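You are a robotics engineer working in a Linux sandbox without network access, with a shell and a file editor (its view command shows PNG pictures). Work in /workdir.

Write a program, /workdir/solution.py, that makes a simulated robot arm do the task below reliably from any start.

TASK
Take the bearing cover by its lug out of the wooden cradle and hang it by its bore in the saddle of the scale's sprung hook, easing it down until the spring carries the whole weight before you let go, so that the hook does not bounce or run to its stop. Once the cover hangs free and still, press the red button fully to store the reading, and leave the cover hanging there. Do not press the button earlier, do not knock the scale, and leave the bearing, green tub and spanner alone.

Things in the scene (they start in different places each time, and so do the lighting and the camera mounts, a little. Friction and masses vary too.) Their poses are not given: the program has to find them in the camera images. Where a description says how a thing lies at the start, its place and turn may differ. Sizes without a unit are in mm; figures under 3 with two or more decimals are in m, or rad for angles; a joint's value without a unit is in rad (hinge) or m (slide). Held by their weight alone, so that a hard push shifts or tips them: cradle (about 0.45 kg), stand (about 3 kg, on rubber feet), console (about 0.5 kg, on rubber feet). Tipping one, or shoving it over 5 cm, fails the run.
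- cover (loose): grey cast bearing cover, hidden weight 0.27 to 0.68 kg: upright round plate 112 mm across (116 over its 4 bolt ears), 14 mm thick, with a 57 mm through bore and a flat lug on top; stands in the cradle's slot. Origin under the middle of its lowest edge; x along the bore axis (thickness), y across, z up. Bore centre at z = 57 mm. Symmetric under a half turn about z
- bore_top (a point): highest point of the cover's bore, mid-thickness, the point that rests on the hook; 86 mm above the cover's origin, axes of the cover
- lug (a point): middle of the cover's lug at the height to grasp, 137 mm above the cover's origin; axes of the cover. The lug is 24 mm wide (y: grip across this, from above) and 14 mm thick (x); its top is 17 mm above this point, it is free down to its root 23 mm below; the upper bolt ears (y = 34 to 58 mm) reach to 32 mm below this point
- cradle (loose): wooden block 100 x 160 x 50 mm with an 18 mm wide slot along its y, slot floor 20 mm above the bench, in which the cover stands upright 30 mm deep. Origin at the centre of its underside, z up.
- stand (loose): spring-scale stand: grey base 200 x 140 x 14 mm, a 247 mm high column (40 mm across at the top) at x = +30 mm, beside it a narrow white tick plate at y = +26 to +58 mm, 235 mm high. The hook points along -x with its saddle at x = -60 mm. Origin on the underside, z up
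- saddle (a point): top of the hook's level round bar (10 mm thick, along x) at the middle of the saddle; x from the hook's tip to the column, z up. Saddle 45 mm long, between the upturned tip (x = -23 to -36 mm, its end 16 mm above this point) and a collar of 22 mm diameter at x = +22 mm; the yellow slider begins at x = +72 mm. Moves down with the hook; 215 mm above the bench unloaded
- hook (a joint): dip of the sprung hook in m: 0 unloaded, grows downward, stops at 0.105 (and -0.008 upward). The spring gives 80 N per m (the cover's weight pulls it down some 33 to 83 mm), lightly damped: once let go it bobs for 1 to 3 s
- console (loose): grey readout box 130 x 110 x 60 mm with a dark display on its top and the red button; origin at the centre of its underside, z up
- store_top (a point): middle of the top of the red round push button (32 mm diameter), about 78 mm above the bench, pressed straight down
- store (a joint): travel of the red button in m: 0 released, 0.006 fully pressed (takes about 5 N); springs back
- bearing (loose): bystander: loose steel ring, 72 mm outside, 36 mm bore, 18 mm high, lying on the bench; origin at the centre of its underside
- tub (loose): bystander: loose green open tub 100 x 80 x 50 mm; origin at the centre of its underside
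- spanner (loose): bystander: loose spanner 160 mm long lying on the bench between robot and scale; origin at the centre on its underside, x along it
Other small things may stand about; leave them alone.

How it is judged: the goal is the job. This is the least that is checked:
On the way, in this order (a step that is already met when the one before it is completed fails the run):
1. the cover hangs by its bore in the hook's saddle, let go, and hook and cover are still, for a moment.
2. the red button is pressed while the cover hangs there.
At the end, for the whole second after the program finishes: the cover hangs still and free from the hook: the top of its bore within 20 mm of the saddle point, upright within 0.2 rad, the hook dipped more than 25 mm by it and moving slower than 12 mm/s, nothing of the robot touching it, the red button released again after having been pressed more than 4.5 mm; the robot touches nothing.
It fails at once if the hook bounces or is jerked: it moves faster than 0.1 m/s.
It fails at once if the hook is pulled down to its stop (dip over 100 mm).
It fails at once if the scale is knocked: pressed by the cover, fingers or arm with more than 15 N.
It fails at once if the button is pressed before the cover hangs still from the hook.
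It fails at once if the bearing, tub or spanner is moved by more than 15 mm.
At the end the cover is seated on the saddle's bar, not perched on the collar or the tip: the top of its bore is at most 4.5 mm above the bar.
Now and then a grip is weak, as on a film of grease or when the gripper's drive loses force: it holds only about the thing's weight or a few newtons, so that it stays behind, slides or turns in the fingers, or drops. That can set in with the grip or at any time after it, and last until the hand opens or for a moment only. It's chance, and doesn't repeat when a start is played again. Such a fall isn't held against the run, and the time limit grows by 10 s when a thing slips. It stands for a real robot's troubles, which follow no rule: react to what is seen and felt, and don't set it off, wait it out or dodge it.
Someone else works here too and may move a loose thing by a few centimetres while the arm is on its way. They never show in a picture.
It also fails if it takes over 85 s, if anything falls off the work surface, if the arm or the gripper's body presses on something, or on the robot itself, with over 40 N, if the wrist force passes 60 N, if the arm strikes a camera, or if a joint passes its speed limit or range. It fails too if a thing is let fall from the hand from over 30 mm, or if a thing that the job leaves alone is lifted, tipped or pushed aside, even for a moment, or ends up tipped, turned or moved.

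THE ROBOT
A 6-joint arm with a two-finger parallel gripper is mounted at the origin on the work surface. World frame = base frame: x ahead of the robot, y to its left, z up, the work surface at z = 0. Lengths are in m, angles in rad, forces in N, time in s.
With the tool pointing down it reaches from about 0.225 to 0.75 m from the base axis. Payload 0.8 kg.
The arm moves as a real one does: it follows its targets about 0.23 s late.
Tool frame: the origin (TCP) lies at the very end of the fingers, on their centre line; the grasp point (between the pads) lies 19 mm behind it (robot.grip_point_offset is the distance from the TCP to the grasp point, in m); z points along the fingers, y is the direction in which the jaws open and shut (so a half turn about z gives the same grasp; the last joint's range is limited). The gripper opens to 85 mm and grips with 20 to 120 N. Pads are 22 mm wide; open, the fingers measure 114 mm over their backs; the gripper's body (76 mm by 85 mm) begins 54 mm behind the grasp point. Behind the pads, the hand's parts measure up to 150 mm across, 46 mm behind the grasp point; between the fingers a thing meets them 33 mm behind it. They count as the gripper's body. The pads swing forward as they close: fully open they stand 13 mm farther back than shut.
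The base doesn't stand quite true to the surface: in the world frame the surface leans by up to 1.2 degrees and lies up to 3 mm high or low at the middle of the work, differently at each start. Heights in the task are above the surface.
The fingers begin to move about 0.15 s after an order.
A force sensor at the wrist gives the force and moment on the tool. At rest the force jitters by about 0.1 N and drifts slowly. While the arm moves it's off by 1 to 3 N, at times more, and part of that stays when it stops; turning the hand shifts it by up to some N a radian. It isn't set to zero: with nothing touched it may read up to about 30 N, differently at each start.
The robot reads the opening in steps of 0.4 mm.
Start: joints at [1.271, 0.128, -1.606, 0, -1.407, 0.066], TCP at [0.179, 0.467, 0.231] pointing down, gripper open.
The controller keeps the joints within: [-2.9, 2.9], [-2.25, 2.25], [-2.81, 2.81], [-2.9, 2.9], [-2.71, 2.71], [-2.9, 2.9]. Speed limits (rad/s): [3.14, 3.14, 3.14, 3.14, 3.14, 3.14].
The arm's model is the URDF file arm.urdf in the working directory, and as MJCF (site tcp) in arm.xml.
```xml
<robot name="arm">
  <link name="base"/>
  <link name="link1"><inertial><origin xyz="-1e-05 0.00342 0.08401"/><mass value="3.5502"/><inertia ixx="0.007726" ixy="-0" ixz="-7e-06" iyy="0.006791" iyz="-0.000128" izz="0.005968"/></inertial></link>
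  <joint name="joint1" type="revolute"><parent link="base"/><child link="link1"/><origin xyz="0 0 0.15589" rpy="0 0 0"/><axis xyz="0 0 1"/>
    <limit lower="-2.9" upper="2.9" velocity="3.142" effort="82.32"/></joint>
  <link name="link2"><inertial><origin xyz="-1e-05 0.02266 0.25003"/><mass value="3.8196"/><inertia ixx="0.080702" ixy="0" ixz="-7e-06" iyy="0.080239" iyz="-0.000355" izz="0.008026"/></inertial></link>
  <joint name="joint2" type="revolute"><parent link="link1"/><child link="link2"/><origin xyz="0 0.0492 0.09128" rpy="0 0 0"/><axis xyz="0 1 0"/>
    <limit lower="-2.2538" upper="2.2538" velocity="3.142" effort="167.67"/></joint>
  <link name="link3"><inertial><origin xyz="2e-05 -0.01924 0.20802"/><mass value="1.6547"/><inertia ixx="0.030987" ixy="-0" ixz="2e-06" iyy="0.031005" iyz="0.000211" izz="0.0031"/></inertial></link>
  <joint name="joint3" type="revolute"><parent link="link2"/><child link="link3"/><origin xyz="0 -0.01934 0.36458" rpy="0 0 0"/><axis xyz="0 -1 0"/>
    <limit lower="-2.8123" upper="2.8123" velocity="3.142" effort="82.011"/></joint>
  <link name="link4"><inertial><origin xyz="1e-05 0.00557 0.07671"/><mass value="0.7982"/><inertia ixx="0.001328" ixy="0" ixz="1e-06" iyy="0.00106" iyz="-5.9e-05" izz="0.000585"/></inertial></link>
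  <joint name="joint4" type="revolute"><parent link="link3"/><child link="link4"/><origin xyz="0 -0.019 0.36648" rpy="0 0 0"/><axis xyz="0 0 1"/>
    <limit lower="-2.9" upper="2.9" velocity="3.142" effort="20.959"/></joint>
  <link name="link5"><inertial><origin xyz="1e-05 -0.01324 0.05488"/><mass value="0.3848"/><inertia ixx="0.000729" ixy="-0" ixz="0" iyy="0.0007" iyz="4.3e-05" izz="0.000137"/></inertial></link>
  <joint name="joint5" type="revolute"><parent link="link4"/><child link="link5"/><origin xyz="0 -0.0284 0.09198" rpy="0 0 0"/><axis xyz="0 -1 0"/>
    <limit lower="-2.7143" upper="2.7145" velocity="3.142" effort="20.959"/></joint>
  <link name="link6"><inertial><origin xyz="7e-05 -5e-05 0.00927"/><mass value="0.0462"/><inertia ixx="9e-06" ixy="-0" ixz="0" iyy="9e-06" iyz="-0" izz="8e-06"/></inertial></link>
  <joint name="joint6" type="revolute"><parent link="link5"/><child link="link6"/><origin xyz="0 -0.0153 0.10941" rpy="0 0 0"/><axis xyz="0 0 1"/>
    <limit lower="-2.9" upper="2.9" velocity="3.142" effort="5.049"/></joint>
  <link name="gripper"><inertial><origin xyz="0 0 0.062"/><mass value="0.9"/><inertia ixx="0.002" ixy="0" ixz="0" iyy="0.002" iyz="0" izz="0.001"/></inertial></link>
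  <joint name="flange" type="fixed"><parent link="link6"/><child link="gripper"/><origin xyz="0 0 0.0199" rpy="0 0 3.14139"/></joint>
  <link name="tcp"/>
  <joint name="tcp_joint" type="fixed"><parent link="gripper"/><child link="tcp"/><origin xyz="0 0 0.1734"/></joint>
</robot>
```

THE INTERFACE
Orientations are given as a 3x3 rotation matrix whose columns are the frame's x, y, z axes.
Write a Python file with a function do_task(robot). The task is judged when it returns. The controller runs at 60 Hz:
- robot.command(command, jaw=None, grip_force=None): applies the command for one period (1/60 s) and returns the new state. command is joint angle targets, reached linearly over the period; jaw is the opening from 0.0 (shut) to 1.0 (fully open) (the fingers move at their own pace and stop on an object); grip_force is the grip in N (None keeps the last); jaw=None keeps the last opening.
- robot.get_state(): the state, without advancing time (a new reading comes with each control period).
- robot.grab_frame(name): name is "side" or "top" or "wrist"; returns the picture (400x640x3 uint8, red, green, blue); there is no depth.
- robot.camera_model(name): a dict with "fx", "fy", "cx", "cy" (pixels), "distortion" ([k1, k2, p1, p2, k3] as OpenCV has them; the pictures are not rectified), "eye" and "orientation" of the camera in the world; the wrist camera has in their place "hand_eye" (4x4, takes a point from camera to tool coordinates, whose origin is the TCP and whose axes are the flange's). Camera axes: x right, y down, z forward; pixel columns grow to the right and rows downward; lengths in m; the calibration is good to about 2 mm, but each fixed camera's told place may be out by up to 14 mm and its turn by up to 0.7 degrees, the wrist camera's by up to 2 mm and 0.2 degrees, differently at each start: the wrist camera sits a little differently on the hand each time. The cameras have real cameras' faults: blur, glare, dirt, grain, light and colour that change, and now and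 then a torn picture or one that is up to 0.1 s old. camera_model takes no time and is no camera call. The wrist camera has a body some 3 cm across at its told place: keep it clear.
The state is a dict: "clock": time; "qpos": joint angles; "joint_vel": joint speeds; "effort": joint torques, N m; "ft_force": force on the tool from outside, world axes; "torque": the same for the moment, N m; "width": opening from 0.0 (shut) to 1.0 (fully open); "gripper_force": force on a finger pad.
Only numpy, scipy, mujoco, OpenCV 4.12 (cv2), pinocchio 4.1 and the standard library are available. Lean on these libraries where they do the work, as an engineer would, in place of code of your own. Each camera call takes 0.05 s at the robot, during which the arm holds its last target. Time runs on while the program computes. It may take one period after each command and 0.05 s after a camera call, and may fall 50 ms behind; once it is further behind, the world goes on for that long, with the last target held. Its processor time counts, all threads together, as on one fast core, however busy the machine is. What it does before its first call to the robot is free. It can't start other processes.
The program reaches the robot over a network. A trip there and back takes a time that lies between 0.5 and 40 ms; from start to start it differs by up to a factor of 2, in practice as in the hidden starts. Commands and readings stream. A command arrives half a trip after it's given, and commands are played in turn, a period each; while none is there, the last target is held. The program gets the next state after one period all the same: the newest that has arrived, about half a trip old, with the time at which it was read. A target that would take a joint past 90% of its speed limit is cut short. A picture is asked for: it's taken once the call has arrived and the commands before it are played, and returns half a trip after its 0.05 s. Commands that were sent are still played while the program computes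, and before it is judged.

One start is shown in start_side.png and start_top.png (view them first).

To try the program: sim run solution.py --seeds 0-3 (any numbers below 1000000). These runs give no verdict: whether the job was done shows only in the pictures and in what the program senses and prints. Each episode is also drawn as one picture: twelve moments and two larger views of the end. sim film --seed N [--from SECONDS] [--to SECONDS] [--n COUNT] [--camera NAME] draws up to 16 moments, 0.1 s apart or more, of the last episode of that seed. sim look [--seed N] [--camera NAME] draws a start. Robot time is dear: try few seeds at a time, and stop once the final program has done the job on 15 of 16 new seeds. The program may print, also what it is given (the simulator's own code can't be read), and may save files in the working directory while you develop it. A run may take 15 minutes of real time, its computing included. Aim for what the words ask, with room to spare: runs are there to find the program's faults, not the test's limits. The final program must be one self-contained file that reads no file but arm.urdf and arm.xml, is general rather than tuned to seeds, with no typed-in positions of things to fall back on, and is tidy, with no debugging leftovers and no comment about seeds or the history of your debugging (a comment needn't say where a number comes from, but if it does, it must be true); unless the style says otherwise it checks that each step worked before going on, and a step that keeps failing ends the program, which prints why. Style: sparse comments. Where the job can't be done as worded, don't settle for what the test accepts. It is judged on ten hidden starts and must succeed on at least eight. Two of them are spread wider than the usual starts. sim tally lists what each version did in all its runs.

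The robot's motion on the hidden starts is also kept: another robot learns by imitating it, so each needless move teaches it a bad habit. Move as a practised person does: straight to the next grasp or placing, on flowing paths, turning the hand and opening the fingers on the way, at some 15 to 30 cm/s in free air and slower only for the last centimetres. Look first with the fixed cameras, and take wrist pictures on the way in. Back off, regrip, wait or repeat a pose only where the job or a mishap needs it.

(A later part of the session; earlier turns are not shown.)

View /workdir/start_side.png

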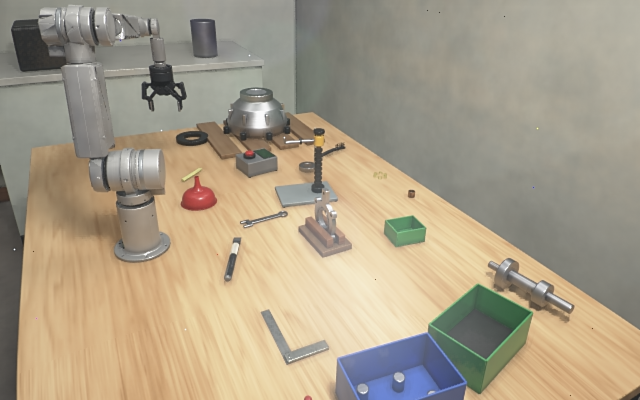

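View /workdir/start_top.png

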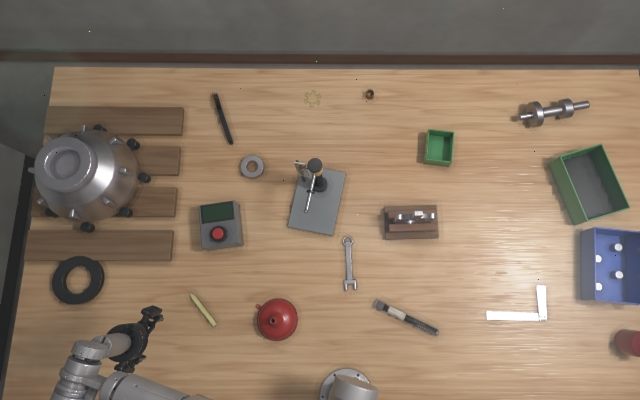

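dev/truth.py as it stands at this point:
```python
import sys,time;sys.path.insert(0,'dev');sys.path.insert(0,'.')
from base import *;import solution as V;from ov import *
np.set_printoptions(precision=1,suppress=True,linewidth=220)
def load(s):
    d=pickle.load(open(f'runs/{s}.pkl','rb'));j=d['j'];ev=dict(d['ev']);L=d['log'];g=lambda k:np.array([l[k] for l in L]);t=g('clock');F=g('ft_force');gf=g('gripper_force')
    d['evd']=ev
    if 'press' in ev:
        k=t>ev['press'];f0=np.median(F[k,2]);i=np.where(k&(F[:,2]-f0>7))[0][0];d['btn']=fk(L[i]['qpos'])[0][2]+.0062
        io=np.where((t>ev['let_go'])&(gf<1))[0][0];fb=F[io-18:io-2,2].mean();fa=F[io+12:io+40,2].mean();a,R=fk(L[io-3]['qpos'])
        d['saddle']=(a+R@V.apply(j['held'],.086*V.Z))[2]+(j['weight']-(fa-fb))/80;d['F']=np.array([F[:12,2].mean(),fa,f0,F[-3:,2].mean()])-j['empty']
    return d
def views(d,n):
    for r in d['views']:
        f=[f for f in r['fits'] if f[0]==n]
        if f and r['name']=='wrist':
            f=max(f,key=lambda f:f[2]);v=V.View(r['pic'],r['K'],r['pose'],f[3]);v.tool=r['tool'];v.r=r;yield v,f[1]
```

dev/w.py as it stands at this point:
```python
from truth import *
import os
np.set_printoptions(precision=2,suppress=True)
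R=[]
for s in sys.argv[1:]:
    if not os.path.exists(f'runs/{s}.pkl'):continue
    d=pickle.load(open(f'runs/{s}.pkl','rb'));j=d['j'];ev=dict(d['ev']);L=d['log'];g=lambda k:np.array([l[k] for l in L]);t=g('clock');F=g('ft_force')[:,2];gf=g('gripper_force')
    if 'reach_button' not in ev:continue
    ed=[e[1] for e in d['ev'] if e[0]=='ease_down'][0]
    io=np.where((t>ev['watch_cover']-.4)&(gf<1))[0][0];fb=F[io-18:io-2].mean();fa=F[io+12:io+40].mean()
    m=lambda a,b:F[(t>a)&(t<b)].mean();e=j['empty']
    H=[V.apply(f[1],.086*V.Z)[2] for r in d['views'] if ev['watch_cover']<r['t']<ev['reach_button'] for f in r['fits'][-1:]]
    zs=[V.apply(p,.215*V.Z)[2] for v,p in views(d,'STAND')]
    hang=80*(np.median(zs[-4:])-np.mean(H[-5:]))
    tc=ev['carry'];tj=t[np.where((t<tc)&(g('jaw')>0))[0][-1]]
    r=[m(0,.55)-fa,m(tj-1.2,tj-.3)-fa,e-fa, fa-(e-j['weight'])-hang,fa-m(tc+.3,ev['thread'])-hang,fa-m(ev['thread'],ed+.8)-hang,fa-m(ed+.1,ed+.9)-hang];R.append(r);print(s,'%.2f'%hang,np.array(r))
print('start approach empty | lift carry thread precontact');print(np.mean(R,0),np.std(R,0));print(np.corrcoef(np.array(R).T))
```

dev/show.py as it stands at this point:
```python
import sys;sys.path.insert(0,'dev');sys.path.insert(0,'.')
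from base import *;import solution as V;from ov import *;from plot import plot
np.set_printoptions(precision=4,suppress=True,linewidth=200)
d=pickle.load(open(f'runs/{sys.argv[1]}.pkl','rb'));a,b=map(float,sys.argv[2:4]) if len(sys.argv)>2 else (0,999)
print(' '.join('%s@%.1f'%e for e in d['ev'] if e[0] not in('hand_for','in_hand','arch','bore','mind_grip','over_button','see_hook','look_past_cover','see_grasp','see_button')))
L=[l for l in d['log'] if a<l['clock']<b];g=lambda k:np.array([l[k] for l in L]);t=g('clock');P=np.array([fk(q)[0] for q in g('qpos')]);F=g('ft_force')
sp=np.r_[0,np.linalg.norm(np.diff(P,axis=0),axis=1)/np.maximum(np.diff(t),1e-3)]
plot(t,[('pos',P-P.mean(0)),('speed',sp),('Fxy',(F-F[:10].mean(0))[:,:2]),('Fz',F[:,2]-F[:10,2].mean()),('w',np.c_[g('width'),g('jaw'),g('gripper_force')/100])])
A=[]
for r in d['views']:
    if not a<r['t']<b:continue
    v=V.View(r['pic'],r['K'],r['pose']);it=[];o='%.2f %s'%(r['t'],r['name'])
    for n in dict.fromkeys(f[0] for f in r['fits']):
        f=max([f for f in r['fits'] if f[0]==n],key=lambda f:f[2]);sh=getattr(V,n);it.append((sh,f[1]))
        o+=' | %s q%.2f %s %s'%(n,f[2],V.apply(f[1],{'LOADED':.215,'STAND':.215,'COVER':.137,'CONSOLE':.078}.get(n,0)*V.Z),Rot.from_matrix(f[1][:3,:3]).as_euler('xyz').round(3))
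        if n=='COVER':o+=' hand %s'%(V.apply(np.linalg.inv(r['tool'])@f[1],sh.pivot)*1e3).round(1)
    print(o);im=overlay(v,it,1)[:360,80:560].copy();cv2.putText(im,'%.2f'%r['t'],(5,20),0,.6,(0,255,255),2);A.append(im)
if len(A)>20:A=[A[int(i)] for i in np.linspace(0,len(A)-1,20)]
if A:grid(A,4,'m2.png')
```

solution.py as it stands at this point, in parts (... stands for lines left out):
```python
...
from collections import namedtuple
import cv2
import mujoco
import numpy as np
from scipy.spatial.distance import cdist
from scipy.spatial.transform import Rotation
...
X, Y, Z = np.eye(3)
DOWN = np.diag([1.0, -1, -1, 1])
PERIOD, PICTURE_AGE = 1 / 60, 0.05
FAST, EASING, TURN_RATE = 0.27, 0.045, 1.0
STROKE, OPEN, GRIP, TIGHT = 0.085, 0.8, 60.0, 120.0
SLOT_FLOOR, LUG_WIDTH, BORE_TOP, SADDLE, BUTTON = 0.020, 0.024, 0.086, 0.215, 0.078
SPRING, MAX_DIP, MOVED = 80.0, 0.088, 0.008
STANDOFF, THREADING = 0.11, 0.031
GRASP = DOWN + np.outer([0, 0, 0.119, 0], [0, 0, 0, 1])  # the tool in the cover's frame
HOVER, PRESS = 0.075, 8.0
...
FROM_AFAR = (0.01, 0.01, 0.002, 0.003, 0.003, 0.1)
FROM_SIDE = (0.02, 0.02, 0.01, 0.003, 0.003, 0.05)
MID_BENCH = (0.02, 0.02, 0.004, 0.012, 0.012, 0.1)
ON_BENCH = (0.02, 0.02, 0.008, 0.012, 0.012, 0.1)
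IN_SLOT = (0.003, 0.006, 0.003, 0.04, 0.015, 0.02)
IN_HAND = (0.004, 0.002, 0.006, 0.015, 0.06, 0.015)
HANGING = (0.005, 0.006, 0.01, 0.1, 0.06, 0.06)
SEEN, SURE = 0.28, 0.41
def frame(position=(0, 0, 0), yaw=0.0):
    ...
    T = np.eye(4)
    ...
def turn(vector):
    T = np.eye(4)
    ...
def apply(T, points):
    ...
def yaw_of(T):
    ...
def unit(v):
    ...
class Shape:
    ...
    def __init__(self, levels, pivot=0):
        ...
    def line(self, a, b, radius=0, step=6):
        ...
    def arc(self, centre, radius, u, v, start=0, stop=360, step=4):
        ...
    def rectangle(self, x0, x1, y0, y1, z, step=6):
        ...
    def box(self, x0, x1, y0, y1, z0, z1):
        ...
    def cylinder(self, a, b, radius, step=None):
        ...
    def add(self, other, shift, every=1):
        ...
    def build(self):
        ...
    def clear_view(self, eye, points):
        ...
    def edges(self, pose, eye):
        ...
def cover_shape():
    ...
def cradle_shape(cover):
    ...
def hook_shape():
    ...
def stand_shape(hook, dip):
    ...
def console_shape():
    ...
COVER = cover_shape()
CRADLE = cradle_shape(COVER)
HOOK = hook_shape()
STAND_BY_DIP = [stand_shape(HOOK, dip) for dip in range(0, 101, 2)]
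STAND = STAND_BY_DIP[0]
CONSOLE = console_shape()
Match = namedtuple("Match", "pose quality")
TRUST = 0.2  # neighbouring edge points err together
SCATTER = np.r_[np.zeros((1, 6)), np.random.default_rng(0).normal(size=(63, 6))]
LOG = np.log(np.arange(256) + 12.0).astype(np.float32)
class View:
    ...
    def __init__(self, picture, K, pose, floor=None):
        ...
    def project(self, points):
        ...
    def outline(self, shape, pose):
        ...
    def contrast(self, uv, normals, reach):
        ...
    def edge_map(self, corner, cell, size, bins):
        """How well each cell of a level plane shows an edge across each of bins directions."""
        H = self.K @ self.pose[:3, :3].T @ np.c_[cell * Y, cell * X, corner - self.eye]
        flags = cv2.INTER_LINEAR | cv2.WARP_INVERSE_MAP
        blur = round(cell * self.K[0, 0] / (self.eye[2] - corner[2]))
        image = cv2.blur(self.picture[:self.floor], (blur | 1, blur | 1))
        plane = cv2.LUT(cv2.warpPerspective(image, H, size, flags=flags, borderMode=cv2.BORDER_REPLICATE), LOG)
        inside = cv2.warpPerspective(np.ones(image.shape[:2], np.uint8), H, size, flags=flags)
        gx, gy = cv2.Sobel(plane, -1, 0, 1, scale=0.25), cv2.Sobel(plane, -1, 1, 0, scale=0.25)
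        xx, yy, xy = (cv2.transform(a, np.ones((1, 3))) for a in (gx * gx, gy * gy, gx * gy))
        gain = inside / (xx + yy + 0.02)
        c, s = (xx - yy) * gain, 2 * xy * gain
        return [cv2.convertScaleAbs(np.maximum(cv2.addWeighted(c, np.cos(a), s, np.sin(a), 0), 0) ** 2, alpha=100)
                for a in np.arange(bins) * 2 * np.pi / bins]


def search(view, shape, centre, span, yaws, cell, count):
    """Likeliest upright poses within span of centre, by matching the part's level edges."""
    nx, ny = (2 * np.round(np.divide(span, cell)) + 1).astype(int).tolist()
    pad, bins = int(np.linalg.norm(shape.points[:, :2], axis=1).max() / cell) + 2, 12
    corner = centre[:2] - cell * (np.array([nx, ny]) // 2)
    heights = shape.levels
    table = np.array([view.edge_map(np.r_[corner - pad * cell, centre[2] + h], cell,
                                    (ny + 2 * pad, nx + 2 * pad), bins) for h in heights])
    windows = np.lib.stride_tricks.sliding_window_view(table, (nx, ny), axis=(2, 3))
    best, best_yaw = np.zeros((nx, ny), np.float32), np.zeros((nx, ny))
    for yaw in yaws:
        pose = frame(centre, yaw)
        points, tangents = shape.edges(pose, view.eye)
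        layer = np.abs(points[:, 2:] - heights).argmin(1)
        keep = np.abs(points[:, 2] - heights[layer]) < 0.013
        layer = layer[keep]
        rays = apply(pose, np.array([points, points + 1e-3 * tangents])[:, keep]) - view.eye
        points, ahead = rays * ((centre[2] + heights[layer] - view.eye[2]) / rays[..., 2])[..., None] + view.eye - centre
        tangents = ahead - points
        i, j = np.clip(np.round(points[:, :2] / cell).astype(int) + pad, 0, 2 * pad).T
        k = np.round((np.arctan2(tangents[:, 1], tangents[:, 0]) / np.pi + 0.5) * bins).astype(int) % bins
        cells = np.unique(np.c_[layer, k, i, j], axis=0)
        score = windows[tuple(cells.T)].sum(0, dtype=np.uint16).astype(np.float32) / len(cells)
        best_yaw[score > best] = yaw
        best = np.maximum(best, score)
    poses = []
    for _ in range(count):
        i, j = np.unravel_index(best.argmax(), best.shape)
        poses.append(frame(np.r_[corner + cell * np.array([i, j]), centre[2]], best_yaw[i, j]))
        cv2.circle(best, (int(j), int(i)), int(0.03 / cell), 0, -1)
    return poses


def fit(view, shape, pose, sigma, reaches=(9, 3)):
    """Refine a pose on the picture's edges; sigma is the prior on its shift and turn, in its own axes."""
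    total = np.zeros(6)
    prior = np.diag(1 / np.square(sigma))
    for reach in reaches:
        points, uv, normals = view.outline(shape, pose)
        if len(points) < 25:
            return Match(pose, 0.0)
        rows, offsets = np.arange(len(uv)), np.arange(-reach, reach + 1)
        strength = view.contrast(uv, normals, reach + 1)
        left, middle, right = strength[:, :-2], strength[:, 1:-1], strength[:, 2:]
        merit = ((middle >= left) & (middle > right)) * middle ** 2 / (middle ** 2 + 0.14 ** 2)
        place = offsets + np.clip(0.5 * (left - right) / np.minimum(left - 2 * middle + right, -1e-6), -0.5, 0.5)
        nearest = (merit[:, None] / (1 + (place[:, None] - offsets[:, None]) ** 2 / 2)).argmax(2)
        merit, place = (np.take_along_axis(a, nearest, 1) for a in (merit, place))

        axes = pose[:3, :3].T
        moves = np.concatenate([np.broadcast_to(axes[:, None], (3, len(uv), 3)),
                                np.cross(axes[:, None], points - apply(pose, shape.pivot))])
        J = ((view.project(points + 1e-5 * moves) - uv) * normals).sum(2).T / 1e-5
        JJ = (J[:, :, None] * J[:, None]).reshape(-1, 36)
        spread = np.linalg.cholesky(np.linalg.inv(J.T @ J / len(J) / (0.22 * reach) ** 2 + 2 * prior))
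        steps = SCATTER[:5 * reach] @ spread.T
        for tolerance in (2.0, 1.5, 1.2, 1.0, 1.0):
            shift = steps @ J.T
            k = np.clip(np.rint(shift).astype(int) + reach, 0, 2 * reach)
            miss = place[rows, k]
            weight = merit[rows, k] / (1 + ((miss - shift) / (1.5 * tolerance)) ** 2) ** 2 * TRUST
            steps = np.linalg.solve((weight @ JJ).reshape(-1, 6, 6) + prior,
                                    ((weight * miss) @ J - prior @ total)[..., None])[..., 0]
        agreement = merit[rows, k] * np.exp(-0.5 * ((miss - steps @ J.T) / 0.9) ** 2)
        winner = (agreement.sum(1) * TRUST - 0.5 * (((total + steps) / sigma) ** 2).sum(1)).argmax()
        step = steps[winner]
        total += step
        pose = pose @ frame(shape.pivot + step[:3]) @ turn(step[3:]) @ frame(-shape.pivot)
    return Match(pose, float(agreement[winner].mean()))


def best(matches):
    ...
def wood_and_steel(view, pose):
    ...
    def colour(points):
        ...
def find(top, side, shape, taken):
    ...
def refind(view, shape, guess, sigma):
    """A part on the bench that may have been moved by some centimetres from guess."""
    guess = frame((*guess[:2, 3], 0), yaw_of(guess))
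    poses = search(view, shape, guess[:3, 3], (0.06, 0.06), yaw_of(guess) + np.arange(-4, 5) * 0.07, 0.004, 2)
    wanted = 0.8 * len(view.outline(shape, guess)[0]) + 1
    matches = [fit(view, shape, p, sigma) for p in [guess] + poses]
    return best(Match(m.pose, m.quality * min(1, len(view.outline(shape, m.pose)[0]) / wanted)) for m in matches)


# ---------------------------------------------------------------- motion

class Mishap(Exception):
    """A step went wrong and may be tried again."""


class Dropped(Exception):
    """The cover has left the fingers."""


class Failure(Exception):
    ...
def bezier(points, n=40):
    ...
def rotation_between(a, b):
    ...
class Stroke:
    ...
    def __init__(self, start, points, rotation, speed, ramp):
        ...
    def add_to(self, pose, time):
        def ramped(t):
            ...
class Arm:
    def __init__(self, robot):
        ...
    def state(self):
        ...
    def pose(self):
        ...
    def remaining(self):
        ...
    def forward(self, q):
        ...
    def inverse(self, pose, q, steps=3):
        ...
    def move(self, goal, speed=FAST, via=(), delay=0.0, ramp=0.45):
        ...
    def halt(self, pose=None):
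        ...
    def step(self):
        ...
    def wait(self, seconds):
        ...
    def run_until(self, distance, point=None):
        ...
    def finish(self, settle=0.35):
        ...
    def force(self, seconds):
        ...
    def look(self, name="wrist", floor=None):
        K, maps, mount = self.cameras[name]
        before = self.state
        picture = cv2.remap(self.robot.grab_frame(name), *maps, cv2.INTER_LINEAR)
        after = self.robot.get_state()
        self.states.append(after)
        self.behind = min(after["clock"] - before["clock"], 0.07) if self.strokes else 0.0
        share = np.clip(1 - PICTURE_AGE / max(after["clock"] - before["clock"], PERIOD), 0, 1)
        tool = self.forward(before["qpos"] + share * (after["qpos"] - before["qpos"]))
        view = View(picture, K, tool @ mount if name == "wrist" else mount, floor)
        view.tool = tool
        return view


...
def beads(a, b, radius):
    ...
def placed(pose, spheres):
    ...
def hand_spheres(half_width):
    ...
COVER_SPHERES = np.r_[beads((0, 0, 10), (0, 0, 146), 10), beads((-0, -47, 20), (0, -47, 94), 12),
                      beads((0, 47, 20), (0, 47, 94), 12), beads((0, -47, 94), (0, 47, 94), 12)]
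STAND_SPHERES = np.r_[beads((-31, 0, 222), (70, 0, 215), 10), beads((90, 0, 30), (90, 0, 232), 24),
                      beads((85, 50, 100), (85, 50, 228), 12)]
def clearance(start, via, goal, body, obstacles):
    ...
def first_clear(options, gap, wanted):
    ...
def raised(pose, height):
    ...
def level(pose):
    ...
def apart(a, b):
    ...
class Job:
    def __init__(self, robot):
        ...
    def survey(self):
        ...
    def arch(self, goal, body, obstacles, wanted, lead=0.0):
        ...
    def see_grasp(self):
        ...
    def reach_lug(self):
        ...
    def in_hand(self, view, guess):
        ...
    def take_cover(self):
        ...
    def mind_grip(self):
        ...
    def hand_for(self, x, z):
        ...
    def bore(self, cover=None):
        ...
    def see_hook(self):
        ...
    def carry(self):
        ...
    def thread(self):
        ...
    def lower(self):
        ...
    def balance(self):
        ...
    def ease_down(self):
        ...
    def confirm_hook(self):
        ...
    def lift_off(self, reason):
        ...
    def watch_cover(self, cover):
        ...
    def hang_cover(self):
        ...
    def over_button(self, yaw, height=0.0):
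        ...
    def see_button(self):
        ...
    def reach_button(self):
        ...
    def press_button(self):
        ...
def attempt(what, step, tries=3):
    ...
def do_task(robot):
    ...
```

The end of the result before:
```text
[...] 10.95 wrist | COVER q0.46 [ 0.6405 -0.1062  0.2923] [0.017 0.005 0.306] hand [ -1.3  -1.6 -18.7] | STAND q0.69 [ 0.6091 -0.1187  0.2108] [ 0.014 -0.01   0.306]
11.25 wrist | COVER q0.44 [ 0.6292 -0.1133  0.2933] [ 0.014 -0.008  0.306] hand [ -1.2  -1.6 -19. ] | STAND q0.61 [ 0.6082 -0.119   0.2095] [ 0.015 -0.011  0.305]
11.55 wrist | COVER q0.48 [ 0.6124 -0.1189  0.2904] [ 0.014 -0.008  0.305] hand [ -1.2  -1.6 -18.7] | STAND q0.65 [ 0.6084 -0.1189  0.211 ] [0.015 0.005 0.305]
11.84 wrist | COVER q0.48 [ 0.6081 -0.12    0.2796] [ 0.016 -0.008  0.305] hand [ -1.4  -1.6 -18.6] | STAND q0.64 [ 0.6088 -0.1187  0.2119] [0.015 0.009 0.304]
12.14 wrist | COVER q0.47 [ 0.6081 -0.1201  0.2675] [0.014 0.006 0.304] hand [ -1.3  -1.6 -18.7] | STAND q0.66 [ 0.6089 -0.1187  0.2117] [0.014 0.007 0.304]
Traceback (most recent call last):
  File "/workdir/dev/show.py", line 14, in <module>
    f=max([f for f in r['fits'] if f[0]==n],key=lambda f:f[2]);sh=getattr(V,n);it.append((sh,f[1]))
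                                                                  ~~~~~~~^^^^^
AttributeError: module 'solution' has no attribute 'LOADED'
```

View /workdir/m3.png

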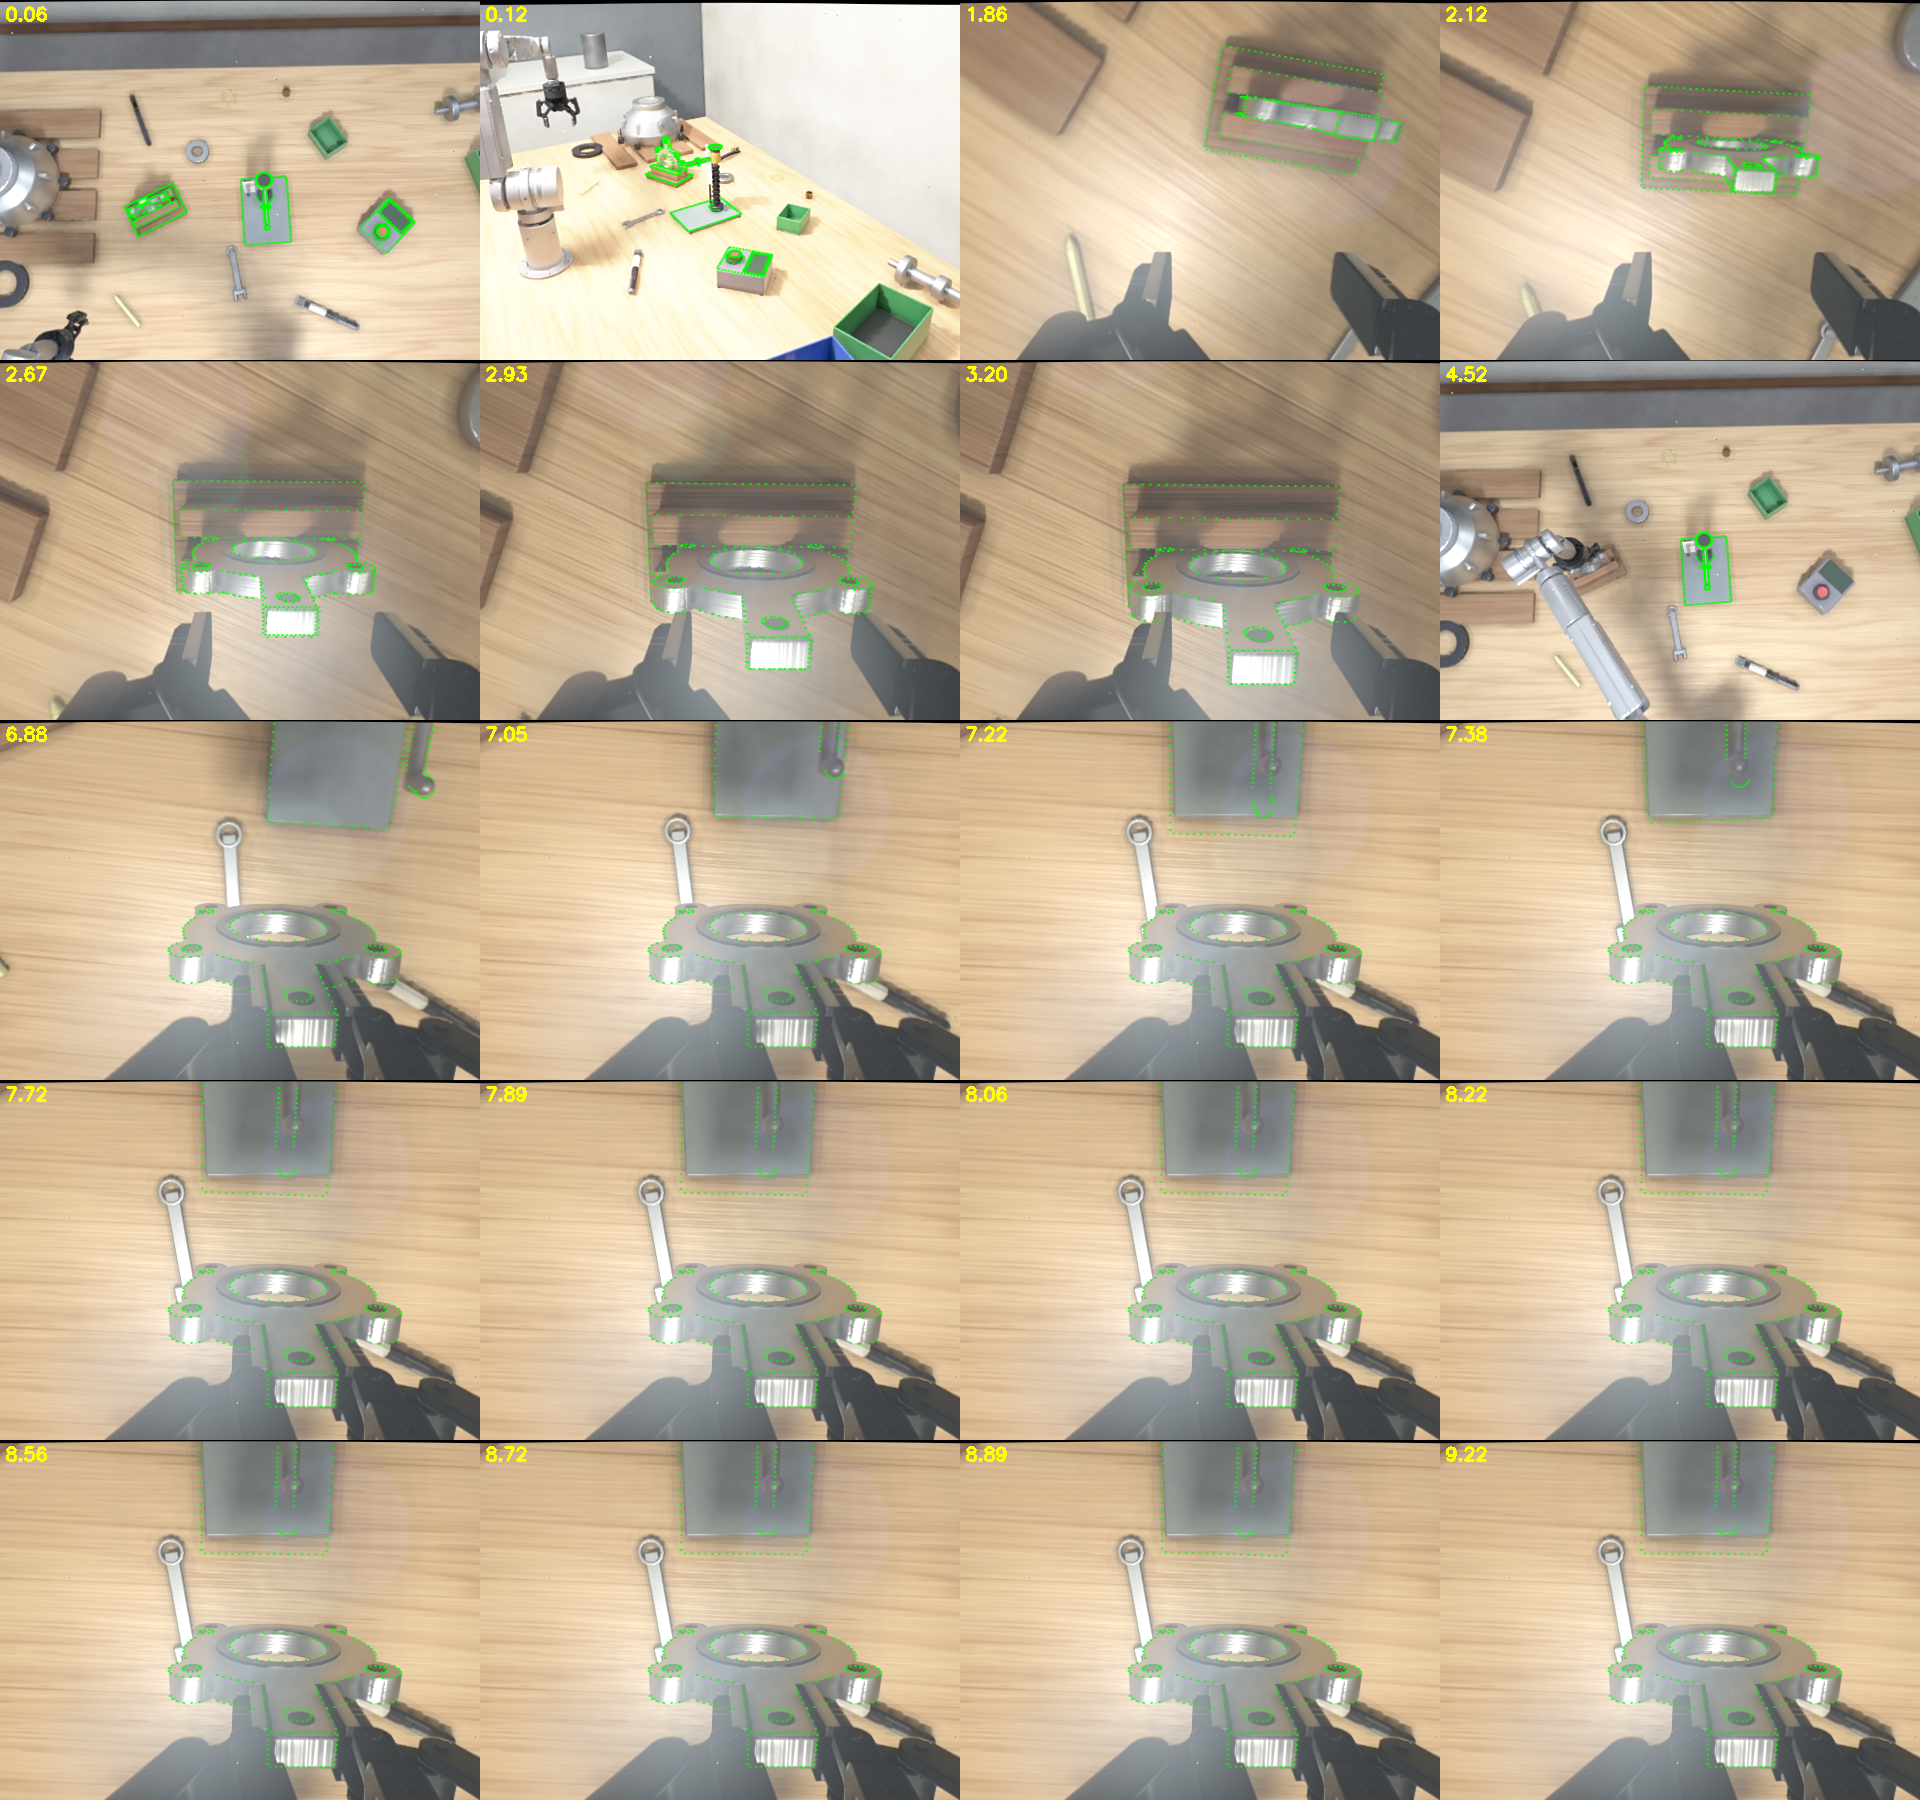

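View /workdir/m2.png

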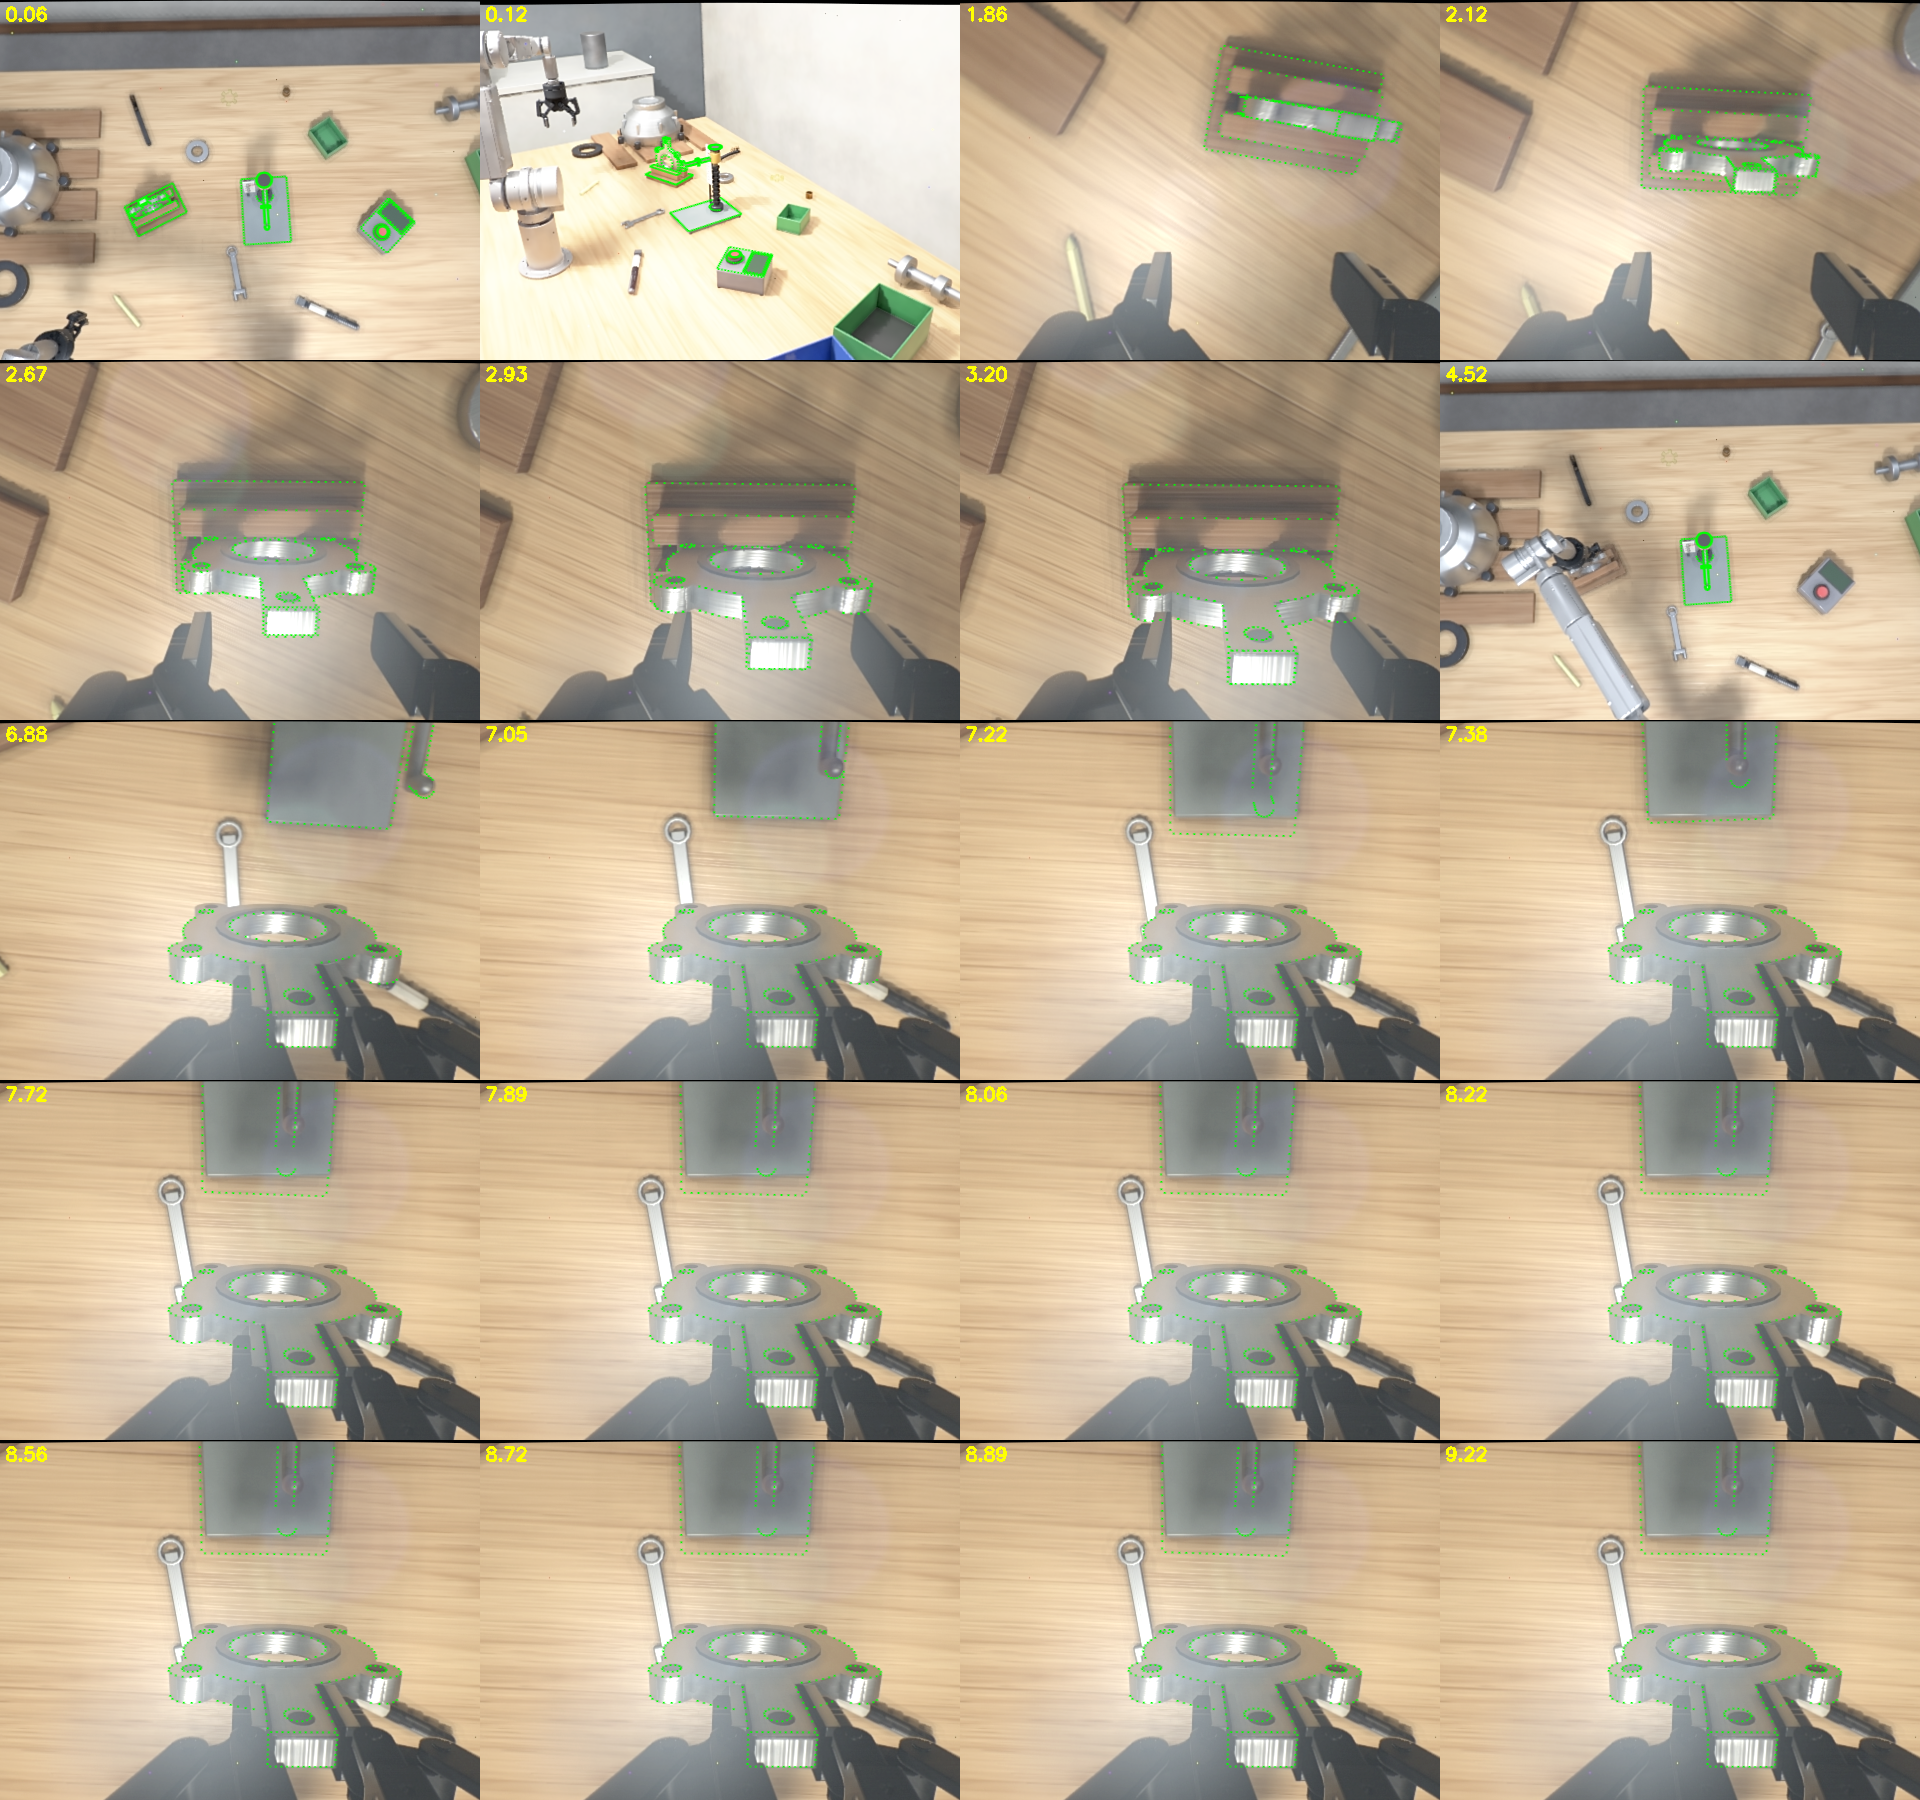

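```bash
cd /workdir; sed -i "s/sh=getattr(V,n);/sh=getattr(V,n,V.STAND);/" dev/show.py; python dev/show.py 24 12 14.2| cut -c1-220|tail -n +2
cat > dev/c9.py <<'E'
from truth import *
rng=np.random.default_rng(0);R=[]
for s in [11,12,13,14,15,17,19,20,21,22,25,26,27,28,29,30,31,32,33,34]:
    d=pickle.load(open(f'runs/{s}.pkl','rb'));st=d['j']['stand'];o=''
    if s==26:st=V.frame((.4785,0,0),.046)
    for i,(v,p) in enumerate(list(views(d,'STAND'))[:7]):
        pic=v.picture.copy()
        for r in range(3,-1,-1):m=pic[r].max(1)<pic[r+1].max(1)*.8;pic[r][m]=pic[r+1][m]
        w=V.View(pic,v.K,v.pose,240);w.cover=v.tool@d['j']['held'];o+=' |'
        for k in range(4):
            m=V.refind(w,V.STAND,st@V.frame((*rng.uniform(-.035,.035,2),0),rng.uniform(-.08,.08)),V.MID_BENCH);e=np.linalg.norm((V.apply(m.pose,.215*V.Z)-V.apply(st,.215*V.Z))[:2]);R.append((e,m.quality,i))
            o+=' %d%s'%(m.quality*100,'*' if e>.009 else '')
    print(s,o)
R=np.array(R);ok=R[:,0]<.009
for th in(.33,.37,.41,.45):print(th,'right accepted',(ok&(R[:,1]>th)).mean(),'wrong accepted',(~ok&(R[:,1]>th)).mean())
E
export OPENBLAS_NUM_THREADS=1; python dev/c9.py | tail -4
python - <<'E'
s=open('solution.py').read()
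s=s.replace("cv2.remap(self.robot.grab_frame(name), *maps, cv2.INTER_LINEAR)","cv2.remap(self.robot.grab_frame(name), *maps, cv2.INTER_LINEAR, borderMode=cv2.BORDER_REPLICATE)")
a=s.index("        inside = cv2.warp");b=s.index("def search")
s=s[:a]+'''        inside = cv2.warpPerspective(np.ones(image.shape[:2], np.uint8), H, size, flags=flags)
        gx, gy = cv2.Sobel(plane, -1, 0, 1, scale=0.25), cv2.Sobel(plane, -1, 1, 0, scale=0.25)
        xx, yy, xy = (cv2.transform(a, np.ones((1, 3))) for a in (gx * gx, gy * gy, gx * gy))
        gain = inside / (xx + yy + 0.02)
        c, s, unknown = (xx - yy) * gain, 2 * xy * gain, 18 * (1 - inside)
        return [cv2.convertScaleAbs(np.maximum(cv2.addWeighted(c, np.cos(a), s, np.sin(a), 0), 0) ** 2, alpha=100)
                + unknown for a in np.arange(bins) * 2 * np.pi / bins]


'''+s[b:]
a=s.index("    wanted = 0.8");b=s.index("\n\n\n# ---------------------------------------------------------------- motion")
s=s[:a]+"    return best(fit(view, shape, pose, sigma) for pose in [guess] + poses)"+s[b:]
s=s.replace("float(agreement[winner].mean())","float((agreement[winner].sum() + 3) / (len(uv) + 15))").replace("* 0.07, 0.004, 2)","* 0.07, 0.004, 3)").replace("int(0.03 / cell), 0, -1","int(0.05 * min(span) / cell) + 2, 0, -1")
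open('solution.py','w').write(s)
E
grep -n "min(span)" solution.py; python dev/c9.py
```

```text
12.14 wrist | COVER q0.47 [ 0.6081 -0.1201  0.2675] [0.014 0.006 0.304] hand [ -1.3  -1.6 -18.7] | STAND q0.66 [ 0.6089 -0.1187  0.2117] [0.014 0.007 0.304]
12.44 wrist | COVER q0.45 [ 0.6087 -0.1195  0.2549] [0.014 0.012 0.305] hand [ -1.2  -1.6 -18.9] | LOADED q0.64 [ 0.6088 -0.119   0.2119] [0.014 0.009 0.307]
12.73 wrist | COVER q0.45 [ 0.6088 -0.1192  0.2421] [0.014 0.012 0.305] hand [ -1.2  -1.6 -18.9] | LOADED q0.72 [ 0.609  -0.1188  0.2116] [0.014 0.004 0.304]
13.03 wrist | COVER q0.45 [ 0.609  -0.119   0.2285] [0.013 0.013 0.305] hand [ -1.1  -1.6 -18.9] | LOADED q0.67 [ 0.6092 -0.1188  0.2116] [0.012 0.004 0.305]
13.33 wrist | COVER q0.45 [ 0.6091 -0.1187  0.2151] [0.013 0.013 0.305] hand [ -1.1  -1.6 -19. ] | LOADED q0.36 [ 0.6045 -0.119   0.2142] [-0.008 -0.     0.306]
13.62 wrist | COVER q0.45 [ 0.6091 -0.1186  0.2035] [0.013 0.012 0.305] hand [ -1.1  -1.6 -19. ] | LOADED q0.34 [ 0.6056 -0.1189  0.2166] [-0.002  0.002  0.317]
13.93 wrist | COVER q0.44 [ 0.6092 -0.1185  0.2005] [0.013 0.014 0.304] hand [ -0.9  -1.7 -19.5] | LOADED q0.34 [ 0.606  -0.1182  0.2168] [-0.008  0.002  0.317]
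0.33 right accepted 0.8928571428571429 wrong accepted 0.02857142857142857
0.37 right accepted 0.875 wrong accepted 0.0125
0.41 right accepted 0.8142857142857143 wrong accepted 0.008928571428571428
0.45 right accepted 0.7446428571428572 wrong accepted 0.0035714285714285713
291:        cv2.circle(best, (int(j), int(i)), int(0.05 * min(span) / cell) + 2, 0, -1)
11  | 36 37 36 36 | 39 41 40 41 | 48 48 48 48 | 51 52 52 52 | 55 54 54 55 | 58 58 57 58 | 59 59 60 59
12  | 58 59 59 59 | 65 65 65 65 | 66 66 66 66 | 61 60 61 61 | 60 59 59 58 | 65 62 65 65 | 65 65 65 65
13  | 48 49 48 46 | 52 51 52 46 | 54 54 54 55 | 57 56 57 56 | 60 60 60 60 | 63 63 63 63 | 61 61 61 61
14  | 51 52 50 51 | 62 61 61 61 | 67 62 67 62 | 54 55 53 54 | 67 66 63 66 | 63 61 63 63 | 60 58 59 60
15  | 53 53 53 53 | 56 56 56 56 | 47 59 59 59 | 42 55 55 37 | 62 62 62 62 | 45 45 38 62 | 59 60 60 60
17  | 54 53 54 54 | 45 46 46 45 | 51 63 62 52 | 67 66 66 65 | 55 62 63 63 | 69 69 69 69 | 66 66 66 66
19  | 38 39 38 38 | 51 51 51 51 | 54 58 58 59 | 57 56 56 55 | 55 55 56 50 | 54 55 54 55 | 59 58 59 59
20  | 51 51 51 51 | 63 63 63 63 | 63 63 62 62 | 59 62 62 61 | 61 61 61 61 | 63 63 63 63 | 59 51 60 51
21  | 47 47 47 46 | 43 43 43 43 | 44 38 38 41 | 42 40 48 41 | 44 52 44 38 | 46 53 46 46 | 62 61 58 62
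22  | 57 57 57 57 | 52 54 54 54 | 55 54 52 51 | 45 36 42 47 | 54 54 54 55 | 56 56 56 56 | 59 59 59 59
25  | 52 52 52 52 | 55 57 57 57 | 60 62 62 63 | 63 65 63 65 | 62 62 62 62 | 67 67 67 67 | 62 63 62 60
26  | 35 35 34 34 | 35 41 39 41 | 36 37 36 36 | 33 33 34 34 | 35 35 32 35 | 37 37 37 37 | 37 37 37 37
27  | 35 35 35 35 | 44 42 43 42 | 50 50 50 50 | 50 52 51 42 | 58 42 58 46 | 63 63 63 63 | 59 59 59 59
28  | 47 47 47 47 | 57 55 57 57 | 42 41 41 39 | 37 38 38 38 | 46 46 46 33 | 46 45 46 45 | 45 45 45 45
29  | 44 43 42 43 | 46 46 45 47 | 47 48 47 48 | 42 47 47 44 | 50 50 50 50 | 56 56 56 57 | 54 54 54 54
30  | 56 56 56 56 | 55 54 55 49 | 53 54 50 50 | 58 58 58 58 | 58 58 58 58 | 65 65 65 65 | 58 58 59 55
31  | 51 51 51 43 | 53 50 51 52 | 59 54 53 60 | 63 51 63 57 | 63 64 63 63 | 64 49 49 65 | 59 60 60 60
32  | 63 63 62 62 | 61 61 64 64 | 66 66 66 66 | 61 62 61 62 | 67 67 67 67 | 69 69 69 69 | 61 62 62 61
33  | 48 48 48 48 | 53 61 61 60 | 66 66 66 66 | 62 63 62 61 | 68 68 68 68 | 62 54 71 71 | 64 64 64 64
34  | 51 53 52 50 | 55 55 54 55 | 58 59 59 59 | 55 56 61 59 | 60 60 59 59 | 64 63 63 63 | 65 65 65 65
0.33 right accepted 0.9982142857142857 wrong accepted 0.0
0.37 right accepted 0.9553571428571429 wrong accepted 0.0
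0.41 right accepted 0.9053571428571429 wrong accepted 0.0
0.45 right accepted 0.8482142857142857 wrong accepted 0.0
```

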